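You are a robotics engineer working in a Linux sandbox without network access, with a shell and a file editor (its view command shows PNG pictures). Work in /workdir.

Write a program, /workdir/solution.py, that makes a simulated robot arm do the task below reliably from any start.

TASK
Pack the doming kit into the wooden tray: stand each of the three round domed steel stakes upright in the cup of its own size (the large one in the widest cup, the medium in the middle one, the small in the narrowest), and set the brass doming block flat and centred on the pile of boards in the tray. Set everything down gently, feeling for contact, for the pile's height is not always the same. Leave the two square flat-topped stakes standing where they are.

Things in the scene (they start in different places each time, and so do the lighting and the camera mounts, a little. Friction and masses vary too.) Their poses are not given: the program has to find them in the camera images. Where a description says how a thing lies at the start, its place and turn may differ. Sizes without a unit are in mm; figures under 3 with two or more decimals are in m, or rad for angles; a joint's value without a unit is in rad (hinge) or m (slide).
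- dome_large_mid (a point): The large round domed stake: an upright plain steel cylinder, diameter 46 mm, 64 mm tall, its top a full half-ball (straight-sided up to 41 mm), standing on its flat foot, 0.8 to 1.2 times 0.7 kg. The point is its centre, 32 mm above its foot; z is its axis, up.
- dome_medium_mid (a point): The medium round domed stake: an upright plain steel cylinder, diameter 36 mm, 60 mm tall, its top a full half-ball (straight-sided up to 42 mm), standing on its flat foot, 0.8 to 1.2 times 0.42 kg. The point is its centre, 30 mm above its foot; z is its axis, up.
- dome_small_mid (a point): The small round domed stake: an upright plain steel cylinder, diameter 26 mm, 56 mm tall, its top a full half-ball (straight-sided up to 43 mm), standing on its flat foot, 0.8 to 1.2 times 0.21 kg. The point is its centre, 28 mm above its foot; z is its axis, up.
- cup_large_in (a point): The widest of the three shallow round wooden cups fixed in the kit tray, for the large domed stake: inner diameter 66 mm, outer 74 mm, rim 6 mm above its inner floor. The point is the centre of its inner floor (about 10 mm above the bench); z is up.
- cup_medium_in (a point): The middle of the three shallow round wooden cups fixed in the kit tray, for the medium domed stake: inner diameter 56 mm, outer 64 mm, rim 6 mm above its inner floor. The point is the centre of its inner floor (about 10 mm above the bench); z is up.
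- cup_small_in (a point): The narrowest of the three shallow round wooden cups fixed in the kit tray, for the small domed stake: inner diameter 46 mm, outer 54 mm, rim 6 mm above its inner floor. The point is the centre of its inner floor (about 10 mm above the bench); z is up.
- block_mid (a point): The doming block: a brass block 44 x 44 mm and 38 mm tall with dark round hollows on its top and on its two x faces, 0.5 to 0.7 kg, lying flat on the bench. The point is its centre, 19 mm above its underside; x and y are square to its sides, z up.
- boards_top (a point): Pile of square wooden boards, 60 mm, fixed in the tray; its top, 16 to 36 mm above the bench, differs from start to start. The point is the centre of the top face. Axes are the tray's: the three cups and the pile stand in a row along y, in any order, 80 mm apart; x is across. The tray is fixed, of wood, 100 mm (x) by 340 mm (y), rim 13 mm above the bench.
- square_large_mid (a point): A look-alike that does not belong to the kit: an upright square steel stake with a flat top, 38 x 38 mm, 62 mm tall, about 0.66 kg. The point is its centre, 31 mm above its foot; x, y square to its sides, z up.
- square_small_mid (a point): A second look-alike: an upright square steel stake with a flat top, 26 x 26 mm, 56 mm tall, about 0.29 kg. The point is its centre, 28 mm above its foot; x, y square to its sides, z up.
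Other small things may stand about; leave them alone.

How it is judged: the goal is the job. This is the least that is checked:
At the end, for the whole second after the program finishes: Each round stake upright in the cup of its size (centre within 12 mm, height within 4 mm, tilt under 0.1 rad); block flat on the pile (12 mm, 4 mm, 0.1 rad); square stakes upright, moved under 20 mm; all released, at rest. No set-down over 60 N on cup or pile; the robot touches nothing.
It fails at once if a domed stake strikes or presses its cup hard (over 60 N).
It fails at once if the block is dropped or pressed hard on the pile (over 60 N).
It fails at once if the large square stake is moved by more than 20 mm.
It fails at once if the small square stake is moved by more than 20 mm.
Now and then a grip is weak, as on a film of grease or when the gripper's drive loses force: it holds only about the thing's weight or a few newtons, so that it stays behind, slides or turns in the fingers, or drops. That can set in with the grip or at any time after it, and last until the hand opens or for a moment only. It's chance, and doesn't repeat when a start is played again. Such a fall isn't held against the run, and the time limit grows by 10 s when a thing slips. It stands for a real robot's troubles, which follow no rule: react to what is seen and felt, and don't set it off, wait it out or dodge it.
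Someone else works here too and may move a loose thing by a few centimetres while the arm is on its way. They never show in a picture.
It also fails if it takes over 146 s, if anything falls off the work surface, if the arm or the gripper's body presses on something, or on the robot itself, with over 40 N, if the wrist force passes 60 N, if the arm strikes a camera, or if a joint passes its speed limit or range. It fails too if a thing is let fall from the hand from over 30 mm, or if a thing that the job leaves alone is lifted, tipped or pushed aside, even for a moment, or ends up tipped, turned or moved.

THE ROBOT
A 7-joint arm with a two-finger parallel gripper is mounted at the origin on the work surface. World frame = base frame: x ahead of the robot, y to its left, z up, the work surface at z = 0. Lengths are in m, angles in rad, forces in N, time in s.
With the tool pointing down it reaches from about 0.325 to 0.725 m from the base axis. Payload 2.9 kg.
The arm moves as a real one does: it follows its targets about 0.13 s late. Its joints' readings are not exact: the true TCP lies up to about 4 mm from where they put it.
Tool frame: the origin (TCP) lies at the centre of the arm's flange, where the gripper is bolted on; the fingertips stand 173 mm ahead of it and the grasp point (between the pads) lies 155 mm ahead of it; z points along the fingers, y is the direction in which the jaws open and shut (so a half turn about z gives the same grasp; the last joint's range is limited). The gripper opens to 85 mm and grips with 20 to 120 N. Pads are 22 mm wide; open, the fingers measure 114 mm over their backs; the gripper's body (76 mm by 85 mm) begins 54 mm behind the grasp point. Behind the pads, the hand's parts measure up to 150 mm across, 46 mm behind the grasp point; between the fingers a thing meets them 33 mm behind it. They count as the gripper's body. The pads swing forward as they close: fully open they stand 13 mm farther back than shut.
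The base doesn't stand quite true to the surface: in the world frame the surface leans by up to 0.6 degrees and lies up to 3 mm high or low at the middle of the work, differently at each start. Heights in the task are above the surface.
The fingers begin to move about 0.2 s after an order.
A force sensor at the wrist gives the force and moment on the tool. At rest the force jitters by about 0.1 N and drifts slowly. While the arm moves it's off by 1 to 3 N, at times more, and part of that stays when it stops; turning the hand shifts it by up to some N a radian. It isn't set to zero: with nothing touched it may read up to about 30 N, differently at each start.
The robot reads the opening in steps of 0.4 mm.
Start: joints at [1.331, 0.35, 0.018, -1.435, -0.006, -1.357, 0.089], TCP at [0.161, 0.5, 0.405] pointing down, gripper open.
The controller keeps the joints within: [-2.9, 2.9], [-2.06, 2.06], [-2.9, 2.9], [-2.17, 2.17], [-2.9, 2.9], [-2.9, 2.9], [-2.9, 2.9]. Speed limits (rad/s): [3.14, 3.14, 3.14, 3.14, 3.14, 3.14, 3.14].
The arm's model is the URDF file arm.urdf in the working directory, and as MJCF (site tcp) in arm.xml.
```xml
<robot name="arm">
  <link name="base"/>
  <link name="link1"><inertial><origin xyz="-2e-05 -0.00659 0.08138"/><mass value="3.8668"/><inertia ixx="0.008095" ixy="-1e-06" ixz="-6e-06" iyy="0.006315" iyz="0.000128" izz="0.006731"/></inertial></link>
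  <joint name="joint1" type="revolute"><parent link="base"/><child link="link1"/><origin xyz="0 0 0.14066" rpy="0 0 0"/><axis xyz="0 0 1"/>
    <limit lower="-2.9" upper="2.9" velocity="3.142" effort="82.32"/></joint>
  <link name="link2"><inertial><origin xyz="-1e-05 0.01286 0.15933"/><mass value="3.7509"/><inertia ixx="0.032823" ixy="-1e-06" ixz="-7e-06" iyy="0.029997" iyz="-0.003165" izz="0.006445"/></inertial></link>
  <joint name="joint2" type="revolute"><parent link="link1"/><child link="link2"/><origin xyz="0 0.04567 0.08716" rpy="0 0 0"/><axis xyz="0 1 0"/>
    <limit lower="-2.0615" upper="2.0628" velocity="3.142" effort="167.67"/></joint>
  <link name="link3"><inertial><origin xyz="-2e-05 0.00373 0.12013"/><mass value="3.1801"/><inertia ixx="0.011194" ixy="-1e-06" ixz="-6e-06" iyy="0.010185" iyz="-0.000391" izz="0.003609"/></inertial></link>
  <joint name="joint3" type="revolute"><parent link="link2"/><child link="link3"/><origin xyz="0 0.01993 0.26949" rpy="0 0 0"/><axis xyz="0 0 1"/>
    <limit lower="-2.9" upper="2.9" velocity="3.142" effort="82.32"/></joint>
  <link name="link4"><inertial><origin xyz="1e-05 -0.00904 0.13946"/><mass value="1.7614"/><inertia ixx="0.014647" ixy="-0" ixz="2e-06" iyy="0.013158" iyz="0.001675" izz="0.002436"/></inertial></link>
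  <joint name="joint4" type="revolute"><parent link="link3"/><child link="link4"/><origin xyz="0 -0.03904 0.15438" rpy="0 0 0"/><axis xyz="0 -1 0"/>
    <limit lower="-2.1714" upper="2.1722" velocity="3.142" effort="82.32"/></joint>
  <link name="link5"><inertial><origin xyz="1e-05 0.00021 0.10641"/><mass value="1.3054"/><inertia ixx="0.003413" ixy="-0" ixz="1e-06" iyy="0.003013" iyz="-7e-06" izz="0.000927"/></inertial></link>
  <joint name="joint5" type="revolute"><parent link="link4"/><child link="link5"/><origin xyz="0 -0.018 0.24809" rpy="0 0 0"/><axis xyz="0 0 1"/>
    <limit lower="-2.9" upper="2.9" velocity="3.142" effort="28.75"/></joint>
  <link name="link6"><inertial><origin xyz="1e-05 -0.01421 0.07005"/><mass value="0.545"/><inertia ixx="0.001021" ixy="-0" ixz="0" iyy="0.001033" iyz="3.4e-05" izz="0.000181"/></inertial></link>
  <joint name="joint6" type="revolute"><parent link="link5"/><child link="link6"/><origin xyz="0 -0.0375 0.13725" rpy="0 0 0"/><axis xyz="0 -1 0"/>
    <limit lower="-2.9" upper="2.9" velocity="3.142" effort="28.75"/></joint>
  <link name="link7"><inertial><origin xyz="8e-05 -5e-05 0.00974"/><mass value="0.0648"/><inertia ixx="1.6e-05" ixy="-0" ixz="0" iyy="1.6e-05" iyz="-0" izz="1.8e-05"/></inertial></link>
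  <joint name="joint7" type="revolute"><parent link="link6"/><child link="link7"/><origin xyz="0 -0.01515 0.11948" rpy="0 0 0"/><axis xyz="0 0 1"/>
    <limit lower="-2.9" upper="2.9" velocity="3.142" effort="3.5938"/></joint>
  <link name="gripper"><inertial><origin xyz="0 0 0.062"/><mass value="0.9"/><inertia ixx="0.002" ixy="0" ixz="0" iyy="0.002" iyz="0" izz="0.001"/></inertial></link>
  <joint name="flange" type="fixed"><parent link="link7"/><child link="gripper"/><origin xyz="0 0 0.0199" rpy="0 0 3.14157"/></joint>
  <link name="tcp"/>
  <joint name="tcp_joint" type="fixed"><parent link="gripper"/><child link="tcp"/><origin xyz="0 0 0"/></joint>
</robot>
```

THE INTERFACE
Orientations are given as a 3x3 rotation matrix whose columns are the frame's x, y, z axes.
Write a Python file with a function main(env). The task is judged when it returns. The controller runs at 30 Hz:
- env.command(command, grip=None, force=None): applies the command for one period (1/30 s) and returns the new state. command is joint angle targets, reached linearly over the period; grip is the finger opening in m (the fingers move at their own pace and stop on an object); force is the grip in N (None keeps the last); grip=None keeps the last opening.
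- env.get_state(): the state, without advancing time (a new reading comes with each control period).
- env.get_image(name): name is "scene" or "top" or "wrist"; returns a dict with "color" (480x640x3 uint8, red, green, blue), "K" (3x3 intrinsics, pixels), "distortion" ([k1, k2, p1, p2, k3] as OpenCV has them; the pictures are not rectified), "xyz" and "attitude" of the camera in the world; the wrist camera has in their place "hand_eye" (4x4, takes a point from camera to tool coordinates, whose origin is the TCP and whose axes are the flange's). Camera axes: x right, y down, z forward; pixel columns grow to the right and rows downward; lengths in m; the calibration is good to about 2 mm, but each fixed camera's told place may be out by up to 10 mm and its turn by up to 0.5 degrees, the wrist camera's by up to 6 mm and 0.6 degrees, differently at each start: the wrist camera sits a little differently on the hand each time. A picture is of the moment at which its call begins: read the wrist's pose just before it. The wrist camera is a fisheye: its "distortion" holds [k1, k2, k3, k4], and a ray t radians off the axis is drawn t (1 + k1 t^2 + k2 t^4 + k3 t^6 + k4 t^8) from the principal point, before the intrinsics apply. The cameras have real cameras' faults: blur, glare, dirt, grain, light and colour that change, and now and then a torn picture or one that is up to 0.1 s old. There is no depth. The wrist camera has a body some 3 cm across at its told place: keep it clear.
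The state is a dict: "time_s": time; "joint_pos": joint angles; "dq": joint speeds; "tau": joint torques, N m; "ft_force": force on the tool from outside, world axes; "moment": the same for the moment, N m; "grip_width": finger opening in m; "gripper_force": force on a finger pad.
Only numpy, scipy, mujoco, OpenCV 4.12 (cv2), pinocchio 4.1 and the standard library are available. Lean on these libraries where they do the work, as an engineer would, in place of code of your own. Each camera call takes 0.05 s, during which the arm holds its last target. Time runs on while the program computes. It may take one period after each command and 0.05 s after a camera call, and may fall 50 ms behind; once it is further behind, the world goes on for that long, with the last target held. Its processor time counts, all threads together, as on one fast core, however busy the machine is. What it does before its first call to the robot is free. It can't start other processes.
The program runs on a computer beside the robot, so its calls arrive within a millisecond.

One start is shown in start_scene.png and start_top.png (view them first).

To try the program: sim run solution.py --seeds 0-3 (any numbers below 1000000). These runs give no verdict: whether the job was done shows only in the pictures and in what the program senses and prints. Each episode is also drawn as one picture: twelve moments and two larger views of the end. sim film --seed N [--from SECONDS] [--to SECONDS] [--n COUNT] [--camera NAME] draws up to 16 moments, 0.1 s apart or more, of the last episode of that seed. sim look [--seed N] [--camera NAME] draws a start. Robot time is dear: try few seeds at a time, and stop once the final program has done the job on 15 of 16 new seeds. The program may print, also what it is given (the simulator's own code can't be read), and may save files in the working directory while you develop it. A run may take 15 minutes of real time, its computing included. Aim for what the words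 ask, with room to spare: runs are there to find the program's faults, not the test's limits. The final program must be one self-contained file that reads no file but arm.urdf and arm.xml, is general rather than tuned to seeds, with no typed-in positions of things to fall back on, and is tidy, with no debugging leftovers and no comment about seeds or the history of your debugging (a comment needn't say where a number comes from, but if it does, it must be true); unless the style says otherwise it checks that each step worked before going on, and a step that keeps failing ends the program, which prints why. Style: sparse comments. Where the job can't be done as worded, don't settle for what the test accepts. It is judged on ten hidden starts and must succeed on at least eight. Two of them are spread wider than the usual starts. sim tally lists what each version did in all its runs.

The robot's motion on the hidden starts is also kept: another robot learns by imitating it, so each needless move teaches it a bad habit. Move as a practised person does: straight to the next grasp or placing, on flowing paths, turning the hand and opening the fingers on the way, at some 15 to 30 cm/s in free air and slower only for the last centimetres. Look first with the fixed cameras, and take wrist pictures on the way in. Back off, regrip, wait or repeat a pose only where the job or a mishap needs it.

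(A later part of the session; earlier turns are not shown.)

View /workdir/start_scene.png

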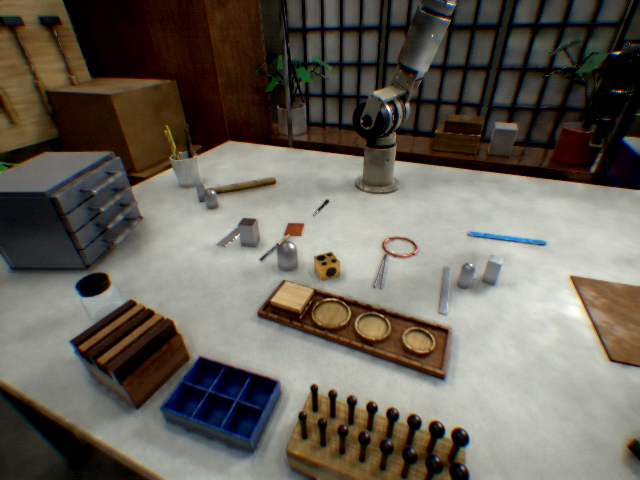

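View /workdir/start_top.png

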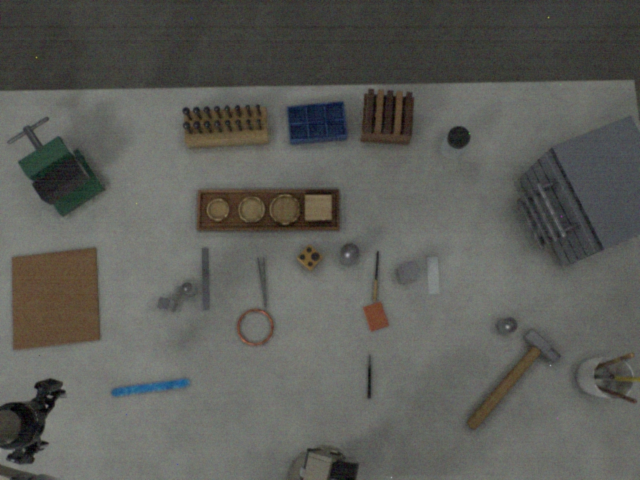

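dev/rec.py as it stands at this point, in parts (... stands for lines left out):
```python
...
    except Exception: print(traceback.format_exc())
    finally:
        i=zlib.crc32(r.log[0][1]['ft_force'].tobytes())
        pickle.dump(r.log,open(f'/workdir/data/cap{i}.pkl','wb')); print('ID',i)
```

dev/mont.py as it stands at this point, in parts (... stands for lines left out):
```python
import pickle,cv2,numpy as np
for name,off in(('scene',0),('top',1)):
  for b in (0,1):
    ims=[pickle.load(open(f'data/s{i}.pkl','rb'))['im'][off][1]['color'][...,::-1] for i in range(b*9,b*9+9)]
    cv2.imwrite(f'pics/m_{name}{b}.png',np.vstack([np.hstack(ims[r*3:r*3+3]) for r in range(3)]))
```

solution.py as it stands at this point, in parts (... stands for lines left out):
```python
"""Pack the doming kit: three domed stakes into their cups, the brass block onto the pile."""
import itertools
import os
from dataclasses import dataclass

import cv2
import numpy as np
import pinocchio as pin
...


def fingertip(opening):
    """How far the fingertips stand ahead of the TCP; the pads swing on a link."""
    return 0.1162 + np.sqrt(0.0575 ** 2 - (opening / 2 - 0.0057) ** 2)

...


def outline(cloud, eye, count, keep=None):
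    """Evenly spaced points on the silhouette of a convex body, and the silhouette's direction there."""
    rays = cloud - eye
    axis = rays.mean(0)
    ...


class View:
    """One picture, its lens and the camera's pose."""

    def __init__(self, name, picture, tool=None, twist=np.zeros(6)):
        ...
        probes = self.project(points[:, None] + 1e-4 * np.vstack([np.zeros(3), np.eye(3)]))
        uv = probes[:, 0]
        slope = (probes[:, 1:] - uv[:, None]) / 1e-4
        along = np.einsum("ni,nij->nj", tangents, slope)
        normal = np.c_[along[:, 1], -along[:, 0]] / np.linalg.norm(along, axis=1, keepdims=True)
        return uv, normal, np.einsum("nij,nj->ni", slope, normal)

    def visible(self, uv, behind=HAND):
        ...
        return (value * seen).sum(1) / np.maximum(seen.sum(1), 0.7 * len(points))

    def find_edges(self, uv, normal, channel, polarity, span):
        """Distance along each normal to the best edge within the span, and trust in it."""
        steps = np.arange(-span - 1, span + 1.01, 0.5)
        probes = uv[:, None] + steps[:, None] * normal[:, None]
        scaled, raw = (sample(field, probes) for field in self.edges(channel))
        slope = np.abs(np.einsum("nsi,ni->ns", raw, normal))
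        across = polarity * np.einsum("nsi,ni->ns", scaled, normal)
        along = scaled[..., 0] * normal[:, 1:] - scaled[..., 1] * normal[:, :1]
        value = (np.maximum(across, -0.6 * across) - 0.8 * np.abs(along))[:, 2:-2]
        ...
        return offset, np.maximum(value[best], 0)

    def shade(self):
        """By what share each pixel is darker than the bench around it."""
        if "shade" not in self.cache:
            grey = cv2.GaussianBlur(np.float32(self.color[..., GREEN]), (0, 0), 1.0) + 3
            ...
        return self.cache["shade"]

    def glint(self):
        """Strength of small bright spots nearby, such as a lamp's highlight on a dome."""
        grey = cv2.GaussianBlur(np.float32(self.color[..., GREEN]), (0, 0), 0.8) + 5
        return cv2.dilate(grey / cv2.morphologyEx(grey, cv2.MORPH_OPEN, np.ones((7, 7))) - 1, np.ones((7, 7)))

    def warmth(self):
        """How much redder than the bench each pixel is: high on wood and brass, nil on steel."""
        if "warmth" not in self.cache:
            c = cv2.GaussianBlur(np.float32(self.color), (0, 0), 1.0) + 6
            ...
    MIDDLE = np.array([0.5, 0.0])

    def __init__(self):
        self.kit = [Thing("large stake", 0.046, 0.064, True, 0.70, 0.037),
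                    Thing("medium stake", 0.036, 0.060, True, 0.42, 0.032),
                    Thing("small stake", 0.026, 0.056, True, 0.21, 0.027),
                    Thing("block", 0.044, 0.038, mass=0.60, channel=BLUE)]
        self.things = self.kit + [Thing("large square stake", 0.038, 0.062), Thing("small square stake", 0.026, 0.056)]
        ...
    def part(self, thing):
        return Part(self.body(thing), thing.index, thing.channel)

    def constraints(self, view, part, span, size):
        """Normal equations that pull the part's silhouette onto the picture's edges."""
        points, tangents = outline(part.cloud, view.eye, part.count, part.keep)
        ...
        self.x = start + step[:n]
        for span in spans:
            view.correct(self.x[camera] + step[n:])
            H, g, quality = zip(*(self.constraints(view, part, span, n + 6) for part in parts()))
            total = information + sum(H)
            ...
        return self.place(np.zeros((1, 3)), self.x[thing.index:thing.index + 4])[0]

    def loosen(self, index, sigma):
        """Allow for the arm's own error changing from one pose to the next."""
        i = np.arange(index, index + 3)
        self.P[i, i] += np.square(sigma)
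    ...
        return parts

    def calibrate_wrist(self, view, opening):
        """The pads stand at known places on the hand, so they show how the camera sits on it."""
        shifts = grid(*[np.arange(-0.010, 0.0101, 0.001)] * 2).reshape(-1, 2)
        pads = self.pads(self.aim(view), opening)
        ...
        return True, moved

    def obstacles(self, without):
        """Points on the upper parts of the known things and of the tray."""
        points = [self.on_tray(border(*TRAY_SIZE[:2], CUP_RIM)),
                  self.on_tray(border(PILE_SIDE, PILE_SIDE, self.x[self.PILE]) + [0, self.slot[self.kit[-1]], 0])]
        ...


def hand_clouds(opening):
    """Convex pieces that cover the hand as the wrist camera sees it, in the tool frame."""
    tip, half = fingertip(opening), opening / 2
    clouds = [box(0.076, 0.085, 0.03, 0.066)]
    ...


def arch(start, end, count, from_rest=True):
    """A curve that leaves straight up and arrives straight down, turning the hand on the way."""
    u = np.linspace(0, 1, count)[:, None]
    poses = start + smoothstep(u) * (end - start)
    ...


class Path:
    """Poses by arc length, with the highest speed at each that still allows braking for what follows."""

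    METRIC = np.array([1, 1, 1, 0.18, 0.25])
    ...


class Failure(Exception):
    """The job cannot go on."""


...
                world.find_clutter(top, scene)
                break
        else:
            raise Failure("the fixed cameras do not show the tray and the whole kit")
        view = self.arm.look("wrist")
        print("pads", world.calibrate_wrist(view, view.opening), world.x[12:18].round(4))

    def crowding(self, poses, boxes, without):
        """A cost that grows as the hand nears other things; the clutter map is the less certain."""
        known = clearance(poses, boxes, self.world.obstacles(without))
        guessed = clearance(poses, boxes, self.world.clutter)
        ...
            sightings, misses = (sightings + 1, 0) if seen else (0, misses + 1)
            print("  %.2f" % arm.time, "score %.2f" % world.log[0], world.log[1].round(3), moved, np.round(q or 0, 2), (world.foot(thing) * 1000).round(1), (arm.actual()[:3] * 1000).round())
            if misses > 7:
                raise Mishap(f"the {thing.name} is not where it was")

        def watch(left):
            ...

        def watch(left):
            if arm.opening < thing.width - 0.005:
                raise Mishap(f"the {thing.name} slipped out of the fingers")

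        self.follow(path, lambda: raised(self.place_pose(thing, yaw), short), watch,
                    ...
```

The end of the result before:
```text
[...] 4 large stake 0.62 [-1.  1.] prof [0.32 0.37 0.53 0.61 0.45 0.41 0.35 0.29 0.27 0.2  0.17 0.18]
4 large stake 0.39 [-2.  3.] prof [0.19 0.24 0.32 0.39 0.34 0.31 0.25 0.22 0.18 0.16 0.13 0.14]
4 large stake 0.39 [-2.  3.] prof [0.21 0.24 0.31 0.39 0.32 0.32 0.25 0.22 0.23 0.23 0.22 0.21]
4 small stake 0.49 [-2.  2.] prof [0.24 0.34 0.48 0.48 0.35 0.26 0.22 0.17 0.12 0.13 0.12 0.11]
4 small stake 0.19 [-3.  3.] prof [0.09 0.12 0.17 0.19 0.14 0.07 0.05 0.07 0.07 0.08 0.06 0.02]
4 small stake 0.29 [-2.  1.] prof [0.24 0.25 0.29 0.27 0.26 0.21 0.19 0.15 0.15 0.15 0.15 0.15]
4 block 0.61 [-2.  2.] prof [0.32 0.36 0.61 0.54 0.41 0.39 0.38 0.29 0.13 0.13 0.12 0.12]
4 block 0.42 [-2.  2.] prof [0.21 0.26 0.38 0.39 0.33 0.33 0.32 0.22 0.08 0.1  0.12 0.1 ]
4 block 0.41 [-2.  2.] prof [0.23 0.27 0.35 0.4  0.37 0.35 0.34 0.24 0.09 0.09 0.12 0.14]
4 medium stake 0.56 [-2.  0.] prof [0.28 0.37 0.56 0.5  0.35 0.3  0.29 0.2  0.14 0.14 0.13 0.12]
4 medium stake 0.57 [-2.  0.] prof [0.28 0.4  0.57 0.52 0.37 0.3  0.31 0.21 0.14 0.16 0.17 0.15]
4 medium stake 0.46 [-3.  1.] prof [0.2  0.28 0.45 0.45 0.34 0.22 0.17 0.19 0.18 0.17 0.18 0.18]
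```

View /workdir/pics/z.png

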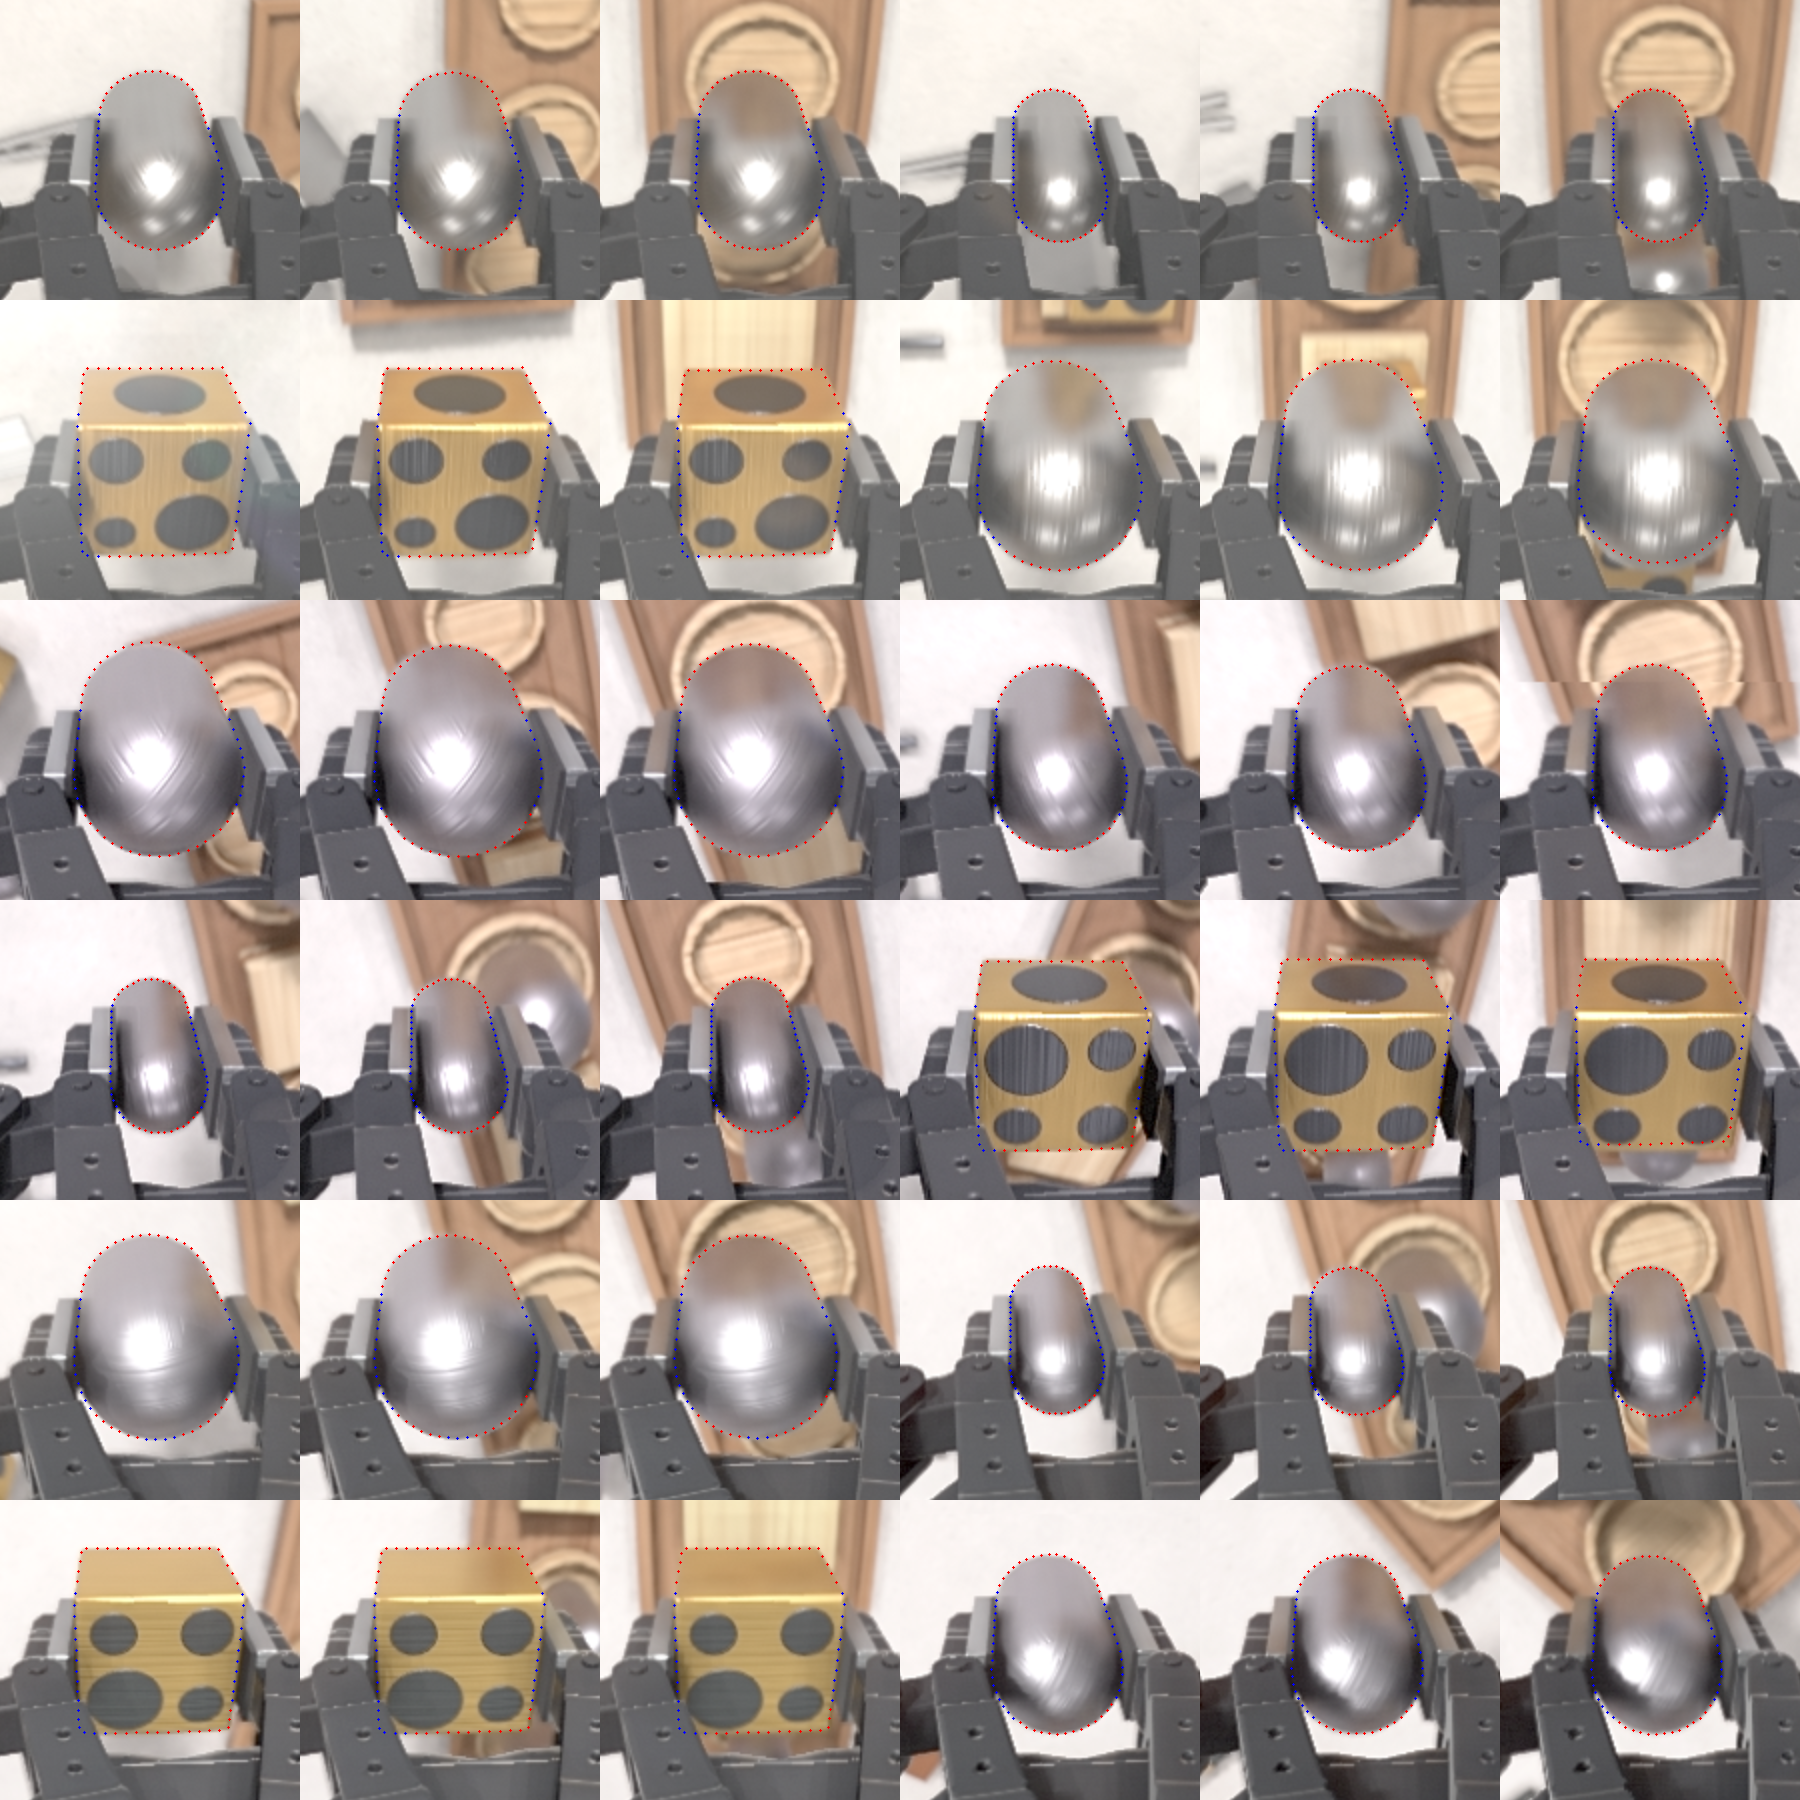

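```bash
cd /workdir; cat > solution.py <<'E'
"""Pack the doming kit: three domed stakes into their cups, the brass block onto the pile.

Things are found by matching their silhouettes to edges in the pictures, first from the two fixed
cameras and then from the wrist on the way in. One filter holds their poses and the cameras' errors.
A hand pose is (x, y, z of the grasp point, yaw, tilt from pointing straight down).
"""
import itertools
import os
from collections import Counter
from dataclasses import dataclass

import cv2
import numpy as np
import pinocchio as pin
from scipy.optimize import linear_sum_assignment
from scipy.spatial import cKDTree

cv2.setNumThreads(1)

UP = np.array([0.0, 0.0, 1.0])
GREEN, BLUE = 1, 2
HAND, LOOSE = 1, 2

TRAY_SIZE = (0.100, 0.340, 0.013)
SLOTS = (-0.12, -0.04, 0.04, 0.12)
CUP_FLOOR, CUP_RIM = 0.010, 0.016
PILE_SIDE, PILE_LOW, PILE_HIGH = 0.060, 0.016, 0.036
CENTRED = 0.007

PAD_WIDTH, PAD_THICKNESS, PAD_LENGTH = 0.022, 0.0075, 0.0375
FULL_OPENING, RELEASE_GAP = 0.085, 0.022
GRASP_POINT = 0.155
GRIP_FORCE, BUMP_FORCE = 80.0, 14.0
NEAREST, FARTHEST = 0.28, 0.76

PERIOD, SHUTTER = 1 / 30, 0.05
CRUISE, CAREFUL, CREEP, ACCELERATION = 0.27, 0.18, 0.018, 0.7
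LOOKOUT = 0.15
MAX_MISHAPS, DEADLINE = 6, 132.0


class Failure(Exception):
    """The job cannot go on."""


class Mishap(Exception):
    """A step went wrong with a thing; it may be tried again."""

    def __init__(self, thing, what):
        super().__init__(f"{thing.name}: {what}")
        self.thing = thing


def turn(yaw):
    c, s = np.cos(yaw), np.sin(yaw)
    return np.array([[c, -s, 0.0], [s, c, 0.0], [0.0, 0.0, 1.0]])


def attitude(pose):
    c, s = np.cos(pose[4]), np.sin(pose[4])
    return turn(pose[3]) @ np.array([[c, 0, -s], [0, -1, 0], [-s, 0, -c]])


def raised(pose, height):
    return pose + [0, 0, height, 0, 0]


def carried(frame, points):
    return points @ frame.rotation.T + frame.translation


def wrap(angle, period=2 * np.pi):
    return (angle + period / 2) % period - period / 2


def grid(xs, ys):
    return np.stack(np.meshgrid(xs, ys, indexing="ij"), -1)


def square(reach, step):
    ticks = np.arange(-round(reach / step), round(reach / step) + 1) * step
    return grid(ticks, ticks)


def disc(reach, step):
    points = square(reach, step).reshape(-1, 2)
    return points[np.linalg.norm(points, axis=1) < reach + step / 2]


def lifted(xy, z):
    return np.concatenate([xy, np.broadcast_to(z, xy.shape[:-1])[..., None]], -1)


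def ring(radius, z, n=36):
    a = np.arange(n) * 2 * np.pi / n
    return lifted(radius * np.c_[np.cos(a), np.sin(a)], z)


def box(sx, sy, z0, z1):
    return np.array(list(itertools.product((-sx / 2, sx / 2), (-sy / 2, sy / 2), (z0, z1))))


def border(sx, sy, z):
    points = grid(*[np.linspace(-s / 2, s / 2, int(s / 0.012) + 2) for s in (sx, sy)])
    return lifted(np.vstack([points[0], points[-1], points[1:-1, 0], points[1:-1, -1]]), z)


def outline(cloud, eye, count, keep=None):
    """Evenly spaced points on the silhouette of a convex body, and the silhouette's direction there."""
    rays = cloud - eye
    axis = rays.mean(0)
    axis /= np.linalg.norm(axis)
    side = np.array([axis[2], 0.0, -axis[0]])
    flat = rays @ np.c_[side, pin.skew(axis) @ side] / (rays @ axis)[:, None]
    hull = cv2.convexHull(np.float32(flat * 1000), returnPoints=False).ravel()
    hull = np.r_[hull, hull[0]]
    along = np.r_[0, np.cumsum(np.linalg.norm(np.diff(flat[hull], axis=0), axis=1))]
    at = (np.arange(count) + 0.5) / count * along[-1]
    k = np.searchsorted(along, at) - 1
    edge = cloud[hull[k + 1]] - cloud[hull[k]]
    points = cloud[hull[k]] + edge * ((at - along[k]) / (along[k + 1] - along[k]))[:, None]
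    kept = keep(points) if keep else slice(None)
    return points[kept], (edge / np.linalg.norm(edge, axis=1, keepdims=True))[kept]


def sample(image, uv):
    return cv2.remap(image, np.asarray(uv, np.float32), None, cv2.INTER_LINEAR)


def morph(image, operation, size):
    return cv2.morphologyEx(image, operation, np.ones((size, size), np.uint8))


def fingertip(opening):
    """How far the fingertips stand ahead of the TCP; the pads swing on a link."""
    return 0.1162 + np.sqrt(0.0575 ** 2 - (opening / 2 - 0.0057) ** 2)


def hand_clouds(opening):
    """Convex pieces that cover the hand as the wrist camera sees it, in the tool frame."""
    tip, half = fingertip(opening), opening / 2
    pad = box(PAD_WIDTH, 0.012, tip - 0.045, tip) + [0, half + 0.006, 0]
    knuckle = box(0.034, 0.014, tip - 0.052, tip - 0.043) + [0, half + 0.008, 0]
    inner = np.vstack([knuckle, box(0.039, 0.014, 0.07, 0.07) + [0, 0.013, 0]])
    outer = np.vstack([knuckle, knuckle + [0, 0.018, -0.009], box(0.03, 0.03, 0.05, 0.065) + [0, 0.05, 0]])
    return [box(0.076, 0.085, 0.03, 0.066)] + [c * [1, side, 1] for c in (pad, inner, outer) for side in (-1, 1)]


def hand_boxes(opening, load=None):
    """Corners of boxes round the finger, linkage, body, camera and load, in the tool frame folded about y = 0."""
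    tip, half = fingertip(opening), opening / 2
    boxes = [[(-0.012, half, 0.1), (0.012, half + 0.0145, tip)],
             [(-0.020, -1, 0.0), (0.020, max(half + 0.033, 0.064), tip - 0.038)],
             [(-0.040, -1, -0.2), (0.040, 0.043, 0.101)],
             [(0.0, -1, -0.02), (0.100, 0.032, 0.052)]]
    if load is not None:
        boxes.append([load.min(0), load.max(0)])
    return np.float32(boxes)


def underside(boxes, tilt):
    """Height of the lowest corner of the boxes above the grasp point."""
    return (-boxes[..., 0] * np.sin(tilt)).min(1) + (GRASP_POINT - boxes[:, 1, 2]) * np.cos(tilt)


def gaps(poses, boxes, points):
    """Distance from the hand at each pose to each point near the poses; negative if inside."""
    near = (points[:, :2] > poses[:, :2].min(0) - 0.17) & (points[:, :2] < poses[:, :2].max(0) + 0.17)
    points = np.vstack([points[near.all(1)], -UP])
    local = np.float32((points - poses[:, None, :3]) @ np.array([attitude(pose) for pose in poses]))
    x, y, z = local[..., 0], np.abs(local[..., 1]), local[..., 2] + GRASP_POINT
    nearest = np.ones_like(x)
    for low, high in boxes:
        dx, dy, dz = (np.maximum(a - v, v - b) for v, a, b in zip((x, y, z), low, high))
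        outside = np.sqrt(np.maximum(dx, 0) ** 2 + np.maximum(dy, 0) ** 2 + np.maximum(dz, 0) ** 2)
        nearest = np.minimum(nearest, outside + np.minimum(np.maximum(np.maximum(dx, dy), dz), 0))
    return nearest


@dataclass(eq=False)
class Thing:
    name: str
    width: float
    height: float
    domed: bool = False
    mass: float = 0.0
    cup_radius: float = 0.0
    channel: int = GREEN
    index: int = 0
    lying: bool = False
    packed: bool = False

    def __post_init__(self):
        r = self.width / 2
        if self.domed:
            dome = [ring(r * np.cos(a), self.height - r + r * np.sin(a)) for a in np.linspace(0, np.pi / 2, 9)]
            self.cloud = np.vstack([ring(r, 0), ring(r, 0.02)] + dome)
        else:
            self.cloud = box(self.width, self.width, 0, self.height)
        self.grasp_height = max(self.height - 0.026, 0.036) if self.domed else 0.029
        self.opening = self.width + 0.030

    def shape(self, lying):
        """Hull points about the thing's spot on the bench; a lying stake's dome points along x."""
        if not lying:
            return self.cloud
        x, y, z = self.cloud.T
        return np.c_[z - self.height / 2, y, self.width / 2 - x]


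@dataclass
class Part:
    """A convex body to be matched to a picture; index is where the filter keeps its pose."""
    cloud: np.ndarray
    index: int = None
    channel: int = GREEN
    polarity: int = 1
    count: int = 32
    behind: int = HAND
    is_pile: bool = False
    keep: object = None


class View:
    """One picture, its lens and the camera's pose."""

    def __init__(self, name, picture, tool=None, twist=np.zeros(6), opening=None):
        self.name, self.tool, self.twist, self.opening = name, tool, twist, opening
        self.color = picture["color"]
        self.K = np.float32(picture["K"])
        self.lens = np.float32(picture["distortion"])
        if tool is None:
            self.told = pin.SE3(np.array(picture["attitude"]), np.array(picture["xyz"]))
        else:
            self.told = tool * pin.SE3(np.array(picture["hand_eye"]))
        self.coarse = 1.0 if tool is None else 1.6
        self.hidden = np.zeros(self.color.shape[:2], np.uint8)
        self.cache = {}
        self.correct(np.zeros(6))

    def correct(self, error):
        pose = self.told * pin.SE3(pin.exp3(error[3:]), error[:3])
        self.R, self.eye = pose.rotation.copy(), pose.translation.copy()

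    def project(self, points):
        x, y, z = ((points - self.eye.astype(points.dtype)).reshape(-1, 3) @ self.R.astype(points.dtype)).T
        k = self.lens
        if self.tool is None:
            z = np.maximum(z, 0.05)
            r2 = (x * x + y * y) / (z * z)
            scale = (1 + r2 * (k[0] + r2 * (k[1] + r2 * k[4]))) / z
        else:
            r = np.sqrt(x * x + y * y) + 1e-9
            t = np.arctan2(r, z)
            t2 = np.minimum(t * t, 2.5)
            scale = t * (1 + t2 * (k[0] + t2 * (k[1] + t2 * (k[2] + t2 * k[3])))) / r
        uv = np.stack([x * scale * self.K[0, 0] + self.K[0, 2], y * scale * self.K[1, 1] + self.K[1, 2]], -1)
        return uv.reshape(points.shape[:-1] + (2,))

    def trace(self, part):
        """The part's silhouette: points, pixels, outward normals, and pixels moved along them per metre."""
        points, tangents = outline(part.cloud, self.eye, part.count, part.keep)
        probes = self.project(points[:, None] + 1e-4 * np.vstack([np.zeros(3), np.eye(3)]))
        uv = probes[:, 0]
        slope = (probes[:, 1:] - uv[:, None]) / 1e-4
        along = np.einsum("ni,nij->nj", tangents, slope)
        normal = np.c_[along[:, 1], -along[:, 0]] / (np.linalg.norm(along, axis=1, keepdims=True) + 1e-9)
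        return points, uv, normal, np.einsum("nij,nj->ni", slope, normal)

    def visible(self, uv, behind=HAND):
        h, w = self.hidden.shape
        u, v = np.rint(uv[..., 0]).astype(int), np.rint(uv[..., 1]).astype(int)
        inside = (u > 4) & (u < w - 5) & (v > 4) & (v < h - 5)
        return inside & (self.hidden[v.clip(0, h - 1), u.clip(0, w - 1)] & behind == 0)

    def paint(self, image, cloud, value, margin):
        hull = cv2.convexHull(np.int32(np.rint(self.project(cloud).clip(-2000, 2000))))
        cv2.fillConvexPoly(image, hull, value)
        cv2.polylines(image, [hull], True, value, 2 * margin + 1)

    def edges(self, channel, blur=1.0):
        """The brightness gradient scaled so that the crest of any clear edge is nearly 1, and unscaled."""
        if (channel, blur) not in self.cache:
            mix = [[0.2, 0.6, 0.2]] if channel == GREEN else [[0.0, 0.15, 0.85]]
            grey = cv2.GaussianBlur(cv2.transform(np.float32(self.color), np.float32(mix)), (0, 0), blur)
            gx, gy = cv2.Sobel(grey, -1, 1, 0, scale=1 / 8), cv2.Sobel(grey, -1, 0, 1, scale=1 / 8)
            size = cv2.magnitude(gx, gy)
            grain = float(np.percentile(size[::7, ::7], 35))
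            floor = cv2.blur(grey, (9, 9)) * (0.012 / blur) + (2 * grain + 0.05)
            scale = morph(size, cv2.MORPH_DILATE, 2 * int(2 * blur) + 1) + floor
            self.cache[channel, blur] = cv2.merge([gx / scale, gy / scale]), cv2.merge([gx, gy])
        return self.cache[channel, blur]

    @staticmethod
    def agreement(gradient, nx, ny, polarity):
        """Polarity is 1 for a body darker than its ground, -1 for a lighter one and 0 if unknown."""
        across = gradient[..., 0] * nx + gradient[..., 1] * ny
        along = gradient[..., 0] * ny - gradient[..., 1] * nx
        across = np.maximum(polarity * across, -0.6 * polarity * across) if polarity else np.abs(across)
        return across - 0.8 * np.abs(along)

    def match(self, part, shifts, blur=1.0):
        """How well the part's silhouette follows the picture's edges, for each shift of the part."""
        points, _, normal, _ = self.trace(part)
        uv = self.project(np.float32(points) + np.float32(shifts @ np.eye(3)[:shifts.shape[1]])[:, None])
        value = self.agreement(sample(self.edges(part.channel, blur)[0], uv), *np.float32(normal.T), part.polarity)
        seen = self.visible(uv, part.behind)
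        return (value * seen).sum(1) / np.maximum(seen.sum(1), 0.7 * len(points))

    def find_edges(self, part, uv, normal, span):
        """Distance along each normal to the best edge within the span, and trust in it."""
        steps = np.arange(-span - 1, span + 1.01, 0.5)
        scaled, raw = (sample(g, uv[:, None] + steps[:, None] * normal[:, None]) for g in self.edges(part.channel))
        slope = np.abs(np.einsum("nsi,ni->ns", raw, normal))
        before, here, after = slope[:, :-4], slope[:, 2:-2], slope[:, 4:]
        value = self.agreement(scaled, normal[:, :1], normal[:, 1:], part.polarity)[:, 2:-2]
        value = value * ((here >= slope[:, 1:-3]) & (here >= slope[:, 3:-1]))
        steps = steps[2:-2]
        best = np.arange(len(uv)), np.argmax(value * np.exp(-0.5 * (steps / span) ** 2), 1)
        bend = np.maximum(2 * here[best] - before[best] - after[best], 1e-6)
        offset = steps[best[1]] + np.clip(0.5 * (after[best] - before[best]) / bend, -0.5, 0.5)
        return offset, np.maximum(value[best], 0)

    def shade(self):
        """By what share each pixel is darker than the bench around it."""
        grey = cv2.GaussianBlur(np.float32(self.color[..., GREEN]), (0, 0), 1.0) + 3
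        small = cv2.medianBlur(np.uint8(grey[2::4, 2::4].clip(0, 255)), 5)
        bench = cv2.blur(np.float32(morph(small, cv2.MORPH_CLOSE, 15)), (5, 5))
        return 1 - grey / cv2.resize(bench, grey.shape[::-1])

    def glint(self):
        """Strength of small bright spots nearby, such as a lamp's highlight on a dome."""
        grey = cv2.GaussianBlur(np.float32(self.color[..., GREEN]), (0, 0), 0.8) + 5
        return morph(grey / morph(grey, cv2.MORPH_OPEN, 7) - 1, cv2.MORPH_DILATE, 7)

    def warmth(self):
        """How much redder than the bench each pixel is: high on wood and brass, nil on steel."""
        c = cv2.GaussianBlur(np.float32(self.color), (0, 0), 1.0) + 6
        tint = (c[..., 0] - c[..., 2]) / (c[..., 0] + c[..., 2])
        return tint - np.median(tint[150:350:5, 150:490:5])


class World:
    """Kalman filter over the cameras' errors, the bench's lean, the pile's height and all poses (x, y, z, yaw)."""

    CAMERA = {"top": slice(0, 6), "scene": slice(6, 12), "wrist": slice(12, 18)}
    BENCH, PILE, TRAY = 18, 21, 22
    MIDDLE = np.array([0.5, 0.0])

    def __init__(self):
        self.block = Thing("block", 0.044, 0.038, mass=0.60, channel=BLUE)
        self.kit = [Thing("large stake", 0.046, 0.064, True, 0.70, 0.037),
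                    Thing("medium stake", 0.036, 0.060, True, 0.42, 0.032),
                    Thing("small stake", 0.026, 0.056, True, 0.21, 0.027), self.block]
        self.squares = [Thing("large square stake", 0.038, 0.062), Thing("small square stake", 0.026, 0.056)]
        self.things = self.kit + self.squares
        for n, thing in enumerate(self.things):
            thing.index = self.TRAY + 4 * (n + 1)
        self.slot, self.suspect = {}, {}
        self.clutter = self.litter = None
        fixed, wrist = [0.005] * 3 + [0.0045] * 3, [0.0035] * 3 + [0.006] * 3
        sigma = np.array(2 * fixed + wrist + [0.0025, 0.006, 0.006, 0.008] + 7 * [0.03, 0.03, 0.001, 0.3])
        self.x, self.P = np.zeros(len(sigma)), np.diag(sigma ** 2)
        self.x[self.PILE] = (PILE_LOW + PILE_HIGH) / 2

    def bench(self, xy):
        return self.x[self.BENCH] + (xy - self.MIDDLE) @ self.x[self.BENCH + 1:self.BENCH + 3]

    def pose(self, thing):
        return self.x[thing.index:thing.index + 4].copy()

    def xy(self, thing):
        return self.pose(thing)[:2]

    @property
    def tray(self):
        return self.x[self.TRAY:self.TRAY + 4]

    def place(self, points, pose):
        points = points @ turn(pose[3]).T + pose[:3]
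        points[..., 2] += self.bench(points[..., :2])
        return points

    def body(self, thing):
        return self.place(thing.shape(thing.lying), self.pose(thing))

    def foot(self, thing):
        return self.place(np.zeros(3), self.pose(thing))

    def seat(self, thing):
        """Where the thing's foot belongs."""
        return self.place(np.array([0, self.slot[thing], CUP_FLOOR if thing.domed else self.x[self.PILE]]), self.tray)

    def is_seated(self, thing):
        return not thing.lying and np.linalg.norm(self.xy(thing) - self.seat(thing)[:2]) < CENTRED

    def over_tray(self, xy, margin=0.0):
        local = (xy - self.tray[:2]) @ turn(self.tray[3])[:2, :2]
        return (np.abs(local) < np.array(TRAY_SIZE[:2]) / 2 + margin).all(-1)

    def support(self, xy, lying):
        """Height above the bench at which a thing would rest."""
        over_pile = np.linalg.norm(xy - self.seat(self.block)[:2], axis=-1) < PILE_SIDE / 2
        return np.where(over_pile, self.x[self.PILE], self.over_tray(xy) * (TRAY_SIZE[2] if lying else CUP_FLOOR))

    def relocate(self, thing, pose, sigma=(0.01, 0.01, 0.001, 0.3)):
        i = slice(thing.index, thing.index + 4)
        self.x[i] = pose
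        self.P[i, :] = self.P[:, i] = 0
        self.P[i, i] = np.diag(sigma) ** 2

    def loosen(self, index, sigma):
        """Allow for the arm's own error changing from one pose to the next."""
        i = np.arange(index, index + 3)
        self.P[i, i] += np.square([sigma, sigma, sigma / 2])

    def aim(self, view):
        view.correct(self.x[self.CAMERA[view.name]])
        return view

    def part(self, thing, pose=None, lying=None, count=40):
        pose = self.pose(thing) if pose is None else pose
        cloud = self.place(thing.shape(thing.lying if lying is None else lying), pose)
        return Part(cloud, thing.index, thing.channel, 0 if self.over_tray(pose[:2]) else 1, count)

    def slot_part(self, thing, y):
        cloud = ring(thing.cup_radius, CUP_RIM) if thing.domed else border(PILE_SIDE, PILE_SIDE, self.x[self.PILE])
        return Part(self.place(cloud + [0, y, 0], self.tray), self.TRAY, GREEN, -1, 40, HAND | LOOSE, not thing.domed)

    def tray_parts(self):
        frame = Part(self.place(box(*TRAY_SIZE[:2], 0, TRAY_SIZE[2]), self.tray), self.TRAY, BLUE, 1, 80, HAND | LOOSE)
        return [frame] + [self.slot_part(thing, y) for thing, y in self.slot.items()]

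    def constraints(self, view, part, span, size):
        """Normal equations that pull the part's silhouette onto the picture's edges, and how well it fits."""
        points, uv, normal, gain = view.trace(part)
        offset, trust = view.find_edges(part, uv, normal, span)
        seen = view.visible(uv, part.behind)
        trust = trust * seen
        weight = trust / (1 + (offset / (0.4 * span)) ** 2) ** 2 / (0.3 * span) ** 2
        J = np.zeros((len(uv), size))
        local = gain @ view.R
        J[:, self.CAMERA[view.name]] = camera = np.c_[-local, np.cross(local, (points - view.eye) @ view.R)]
        if part.index is not None:
            i = part.index
            lever = points[:, :2] - self.x[i:i + 2]
            J[:, i:i + 4] = np.c_[gain, gain[:, 1] * lever[:, 0] - gain[:, 0] * lever[:, 1]]
            J[:, self.BENCH:self.BENCH + 3] = gain[:, 2:] * np.c_[np.ones(len(uv)), points[:, :2] - self.MIDDLE]
            J[:, self.PILE] = gain[:, 2] * part.is_pile
            J[:, -6:] = camera
        # Blur and shadow swell or shift a whole outline a little.
        bias = np.c_[np.ones(len(uv)), normal]
        weighted = bias * weight[:, None]
        W = np.diag(weight) - weighted @ np.linalg.solve(bias.T @ weighted + np.diag([4, 10, 10]), weighted.T)
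        quality = np.sum(trust * (np.abs(offset) < 1.5)) / max(seen.sum(), 0.5 * len(uv))
        return J.T @ W @ J, J.T @ W @ offset, quality

    def fit(self, view, parts, spans=(4, 3, 2), guess=None, least=0.0):
        """Iterated filter update, kept if the first of parts() fits well enough; guess is (index, offsets)."""
        n = len(self.x)
        prior = np.zeros((n + 6, n + 6))
        prior[:n, :n] = self.P
        # Six more entries hold this picture's own pose error, mostly from its unknown age.
        jitter = [1e-5] * 6 if view.tool is None else [0.0007] * 3 + [0.0015] * 3
        prior[n:, n:] = np.diag(jitter) ** 2 + 0.03 ** 2 * np.outer(view.twist, view.twist)
        information = np.linalg.inv(prior)
        start, step = self.x.copy(), np.zeros(n + 6)
        if guess:
            step[guess[0]:guess[0] + len(guess[1])] = guess[1]
        for span in spans:
            self.x = start + step[:n]
            view.correct(self.x[self.CAMERA[view.name]] + step[n:])
            H, g, quality = zip(*(self.constraints(view, part, span, n + 6) for part in parts()))
            total = information + sum(H)
            step += np.linalg.solve(total, sum(g) - information @ step)
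        good = quality[0] >= least
        self.x = start + step[:n] * good
        if good:
            self.P = np.linalg.inv(total)[:n, :n]
        self.aim(view)
        return good

    def camera_guess(self, view, shift):
        return self.CAMERA[view.name].start, -shift @ view.R[:len(shift)]

    def find_tray(self, top, scene):
        cell = 0.005
        cells = grid(np.arange(0.1, 1.0, cell), np.arange(-0.65, 0.65, cell))
        wood = np.clip(sample(top.warmth(), top.project(lifted(cells, 0.01))) / 0.12, 0, 1)
        window = square(0.2, cell)
        half = len(window) // 2
        found = []
        for yaw in np.arange(-np.pi / 2, np.pi / 2, 0.04):
            beyond = (np.abs(window @ turn(yaw)[:2, :2]) - np.array(TRAY_SIZE[:2]) / 2).max(-1)
            inside, around = beyond < 0, (beyond > 0) & (beyond < 0.02)
            score = cv2.matchTemplate(wood, np.float32(inside / inside.sum() - around / around.sum()), cv2.TM_CCORR)
            i, j = np.unravel_index(score.argmax(), score.shape)
            found.append((score[i, j], *cells[i + half, j + half], 0.0, yaw))
        self.tray[:] = max(found)[1:]
        if max(found)[0] < 0.45 or not self.fit(top, self.tray_parts, least=0.2):
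            return False
        shifts = disc(0.04, 0.002)
        score = self.aim(scene).match(self.tray_parts()[0], shifts)
        self.fit(scene, self.tray_parts, (3,), self.camera_guess(scene, shifts[score.argmax()]))
        fits = [[sum(self.aim(view).match(self.slot_part(thing, y), disc(0.004, 0.002)).max() for view in (top, scene))
                 for y in SLOTS] for thing in self.kit]
        self.slot = {self.kit[a]: SLOTS[b] for a, b in zip(*linear_sum_assignment(fits, maximize=True))}
        return all(self.fit(view, self.tray_parts, least=0.2) for view in (top, scene))

    def score_map(self, views, thing, cells, wanted, lying=False, floor=-1.0):
        """The views' mean score for the thing at each wanted cell, and its best yaw there."""
        yaws = np.arange(16) * np.pi / 8 if lying else np.zeros(1) if thing.domed else np.arange(5) * np.pi / 10
        spots = lifted(cells, self.support(cells, lying))[wanted]
        weights = np.array([1.0 if view.tool is None else 2.0 for view in views])
        total = np.zeros((len(yaws),) + wanted.shape, np.float32)
        for view, weight in zip(views, weights / weights.sum()):
            tiles = spots[:, :2] // (0.16 if view.tool is None else 0.08) @ [1, 100]
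            scores = np.zeros((len(yaws), len(spots)))
            for tile in np.unique(tiles):
                here = tiles == tile
                middle = spots[here].mean(0)
                for k, yaw in enumerate(yaws):
                    part = self.part(thing, np.r_[middle, yaw], lying, 24)
                    scores[k, here] = view.match(part, spots[here] - middle, view.coarse)
            layers = np.zeros_like(total)
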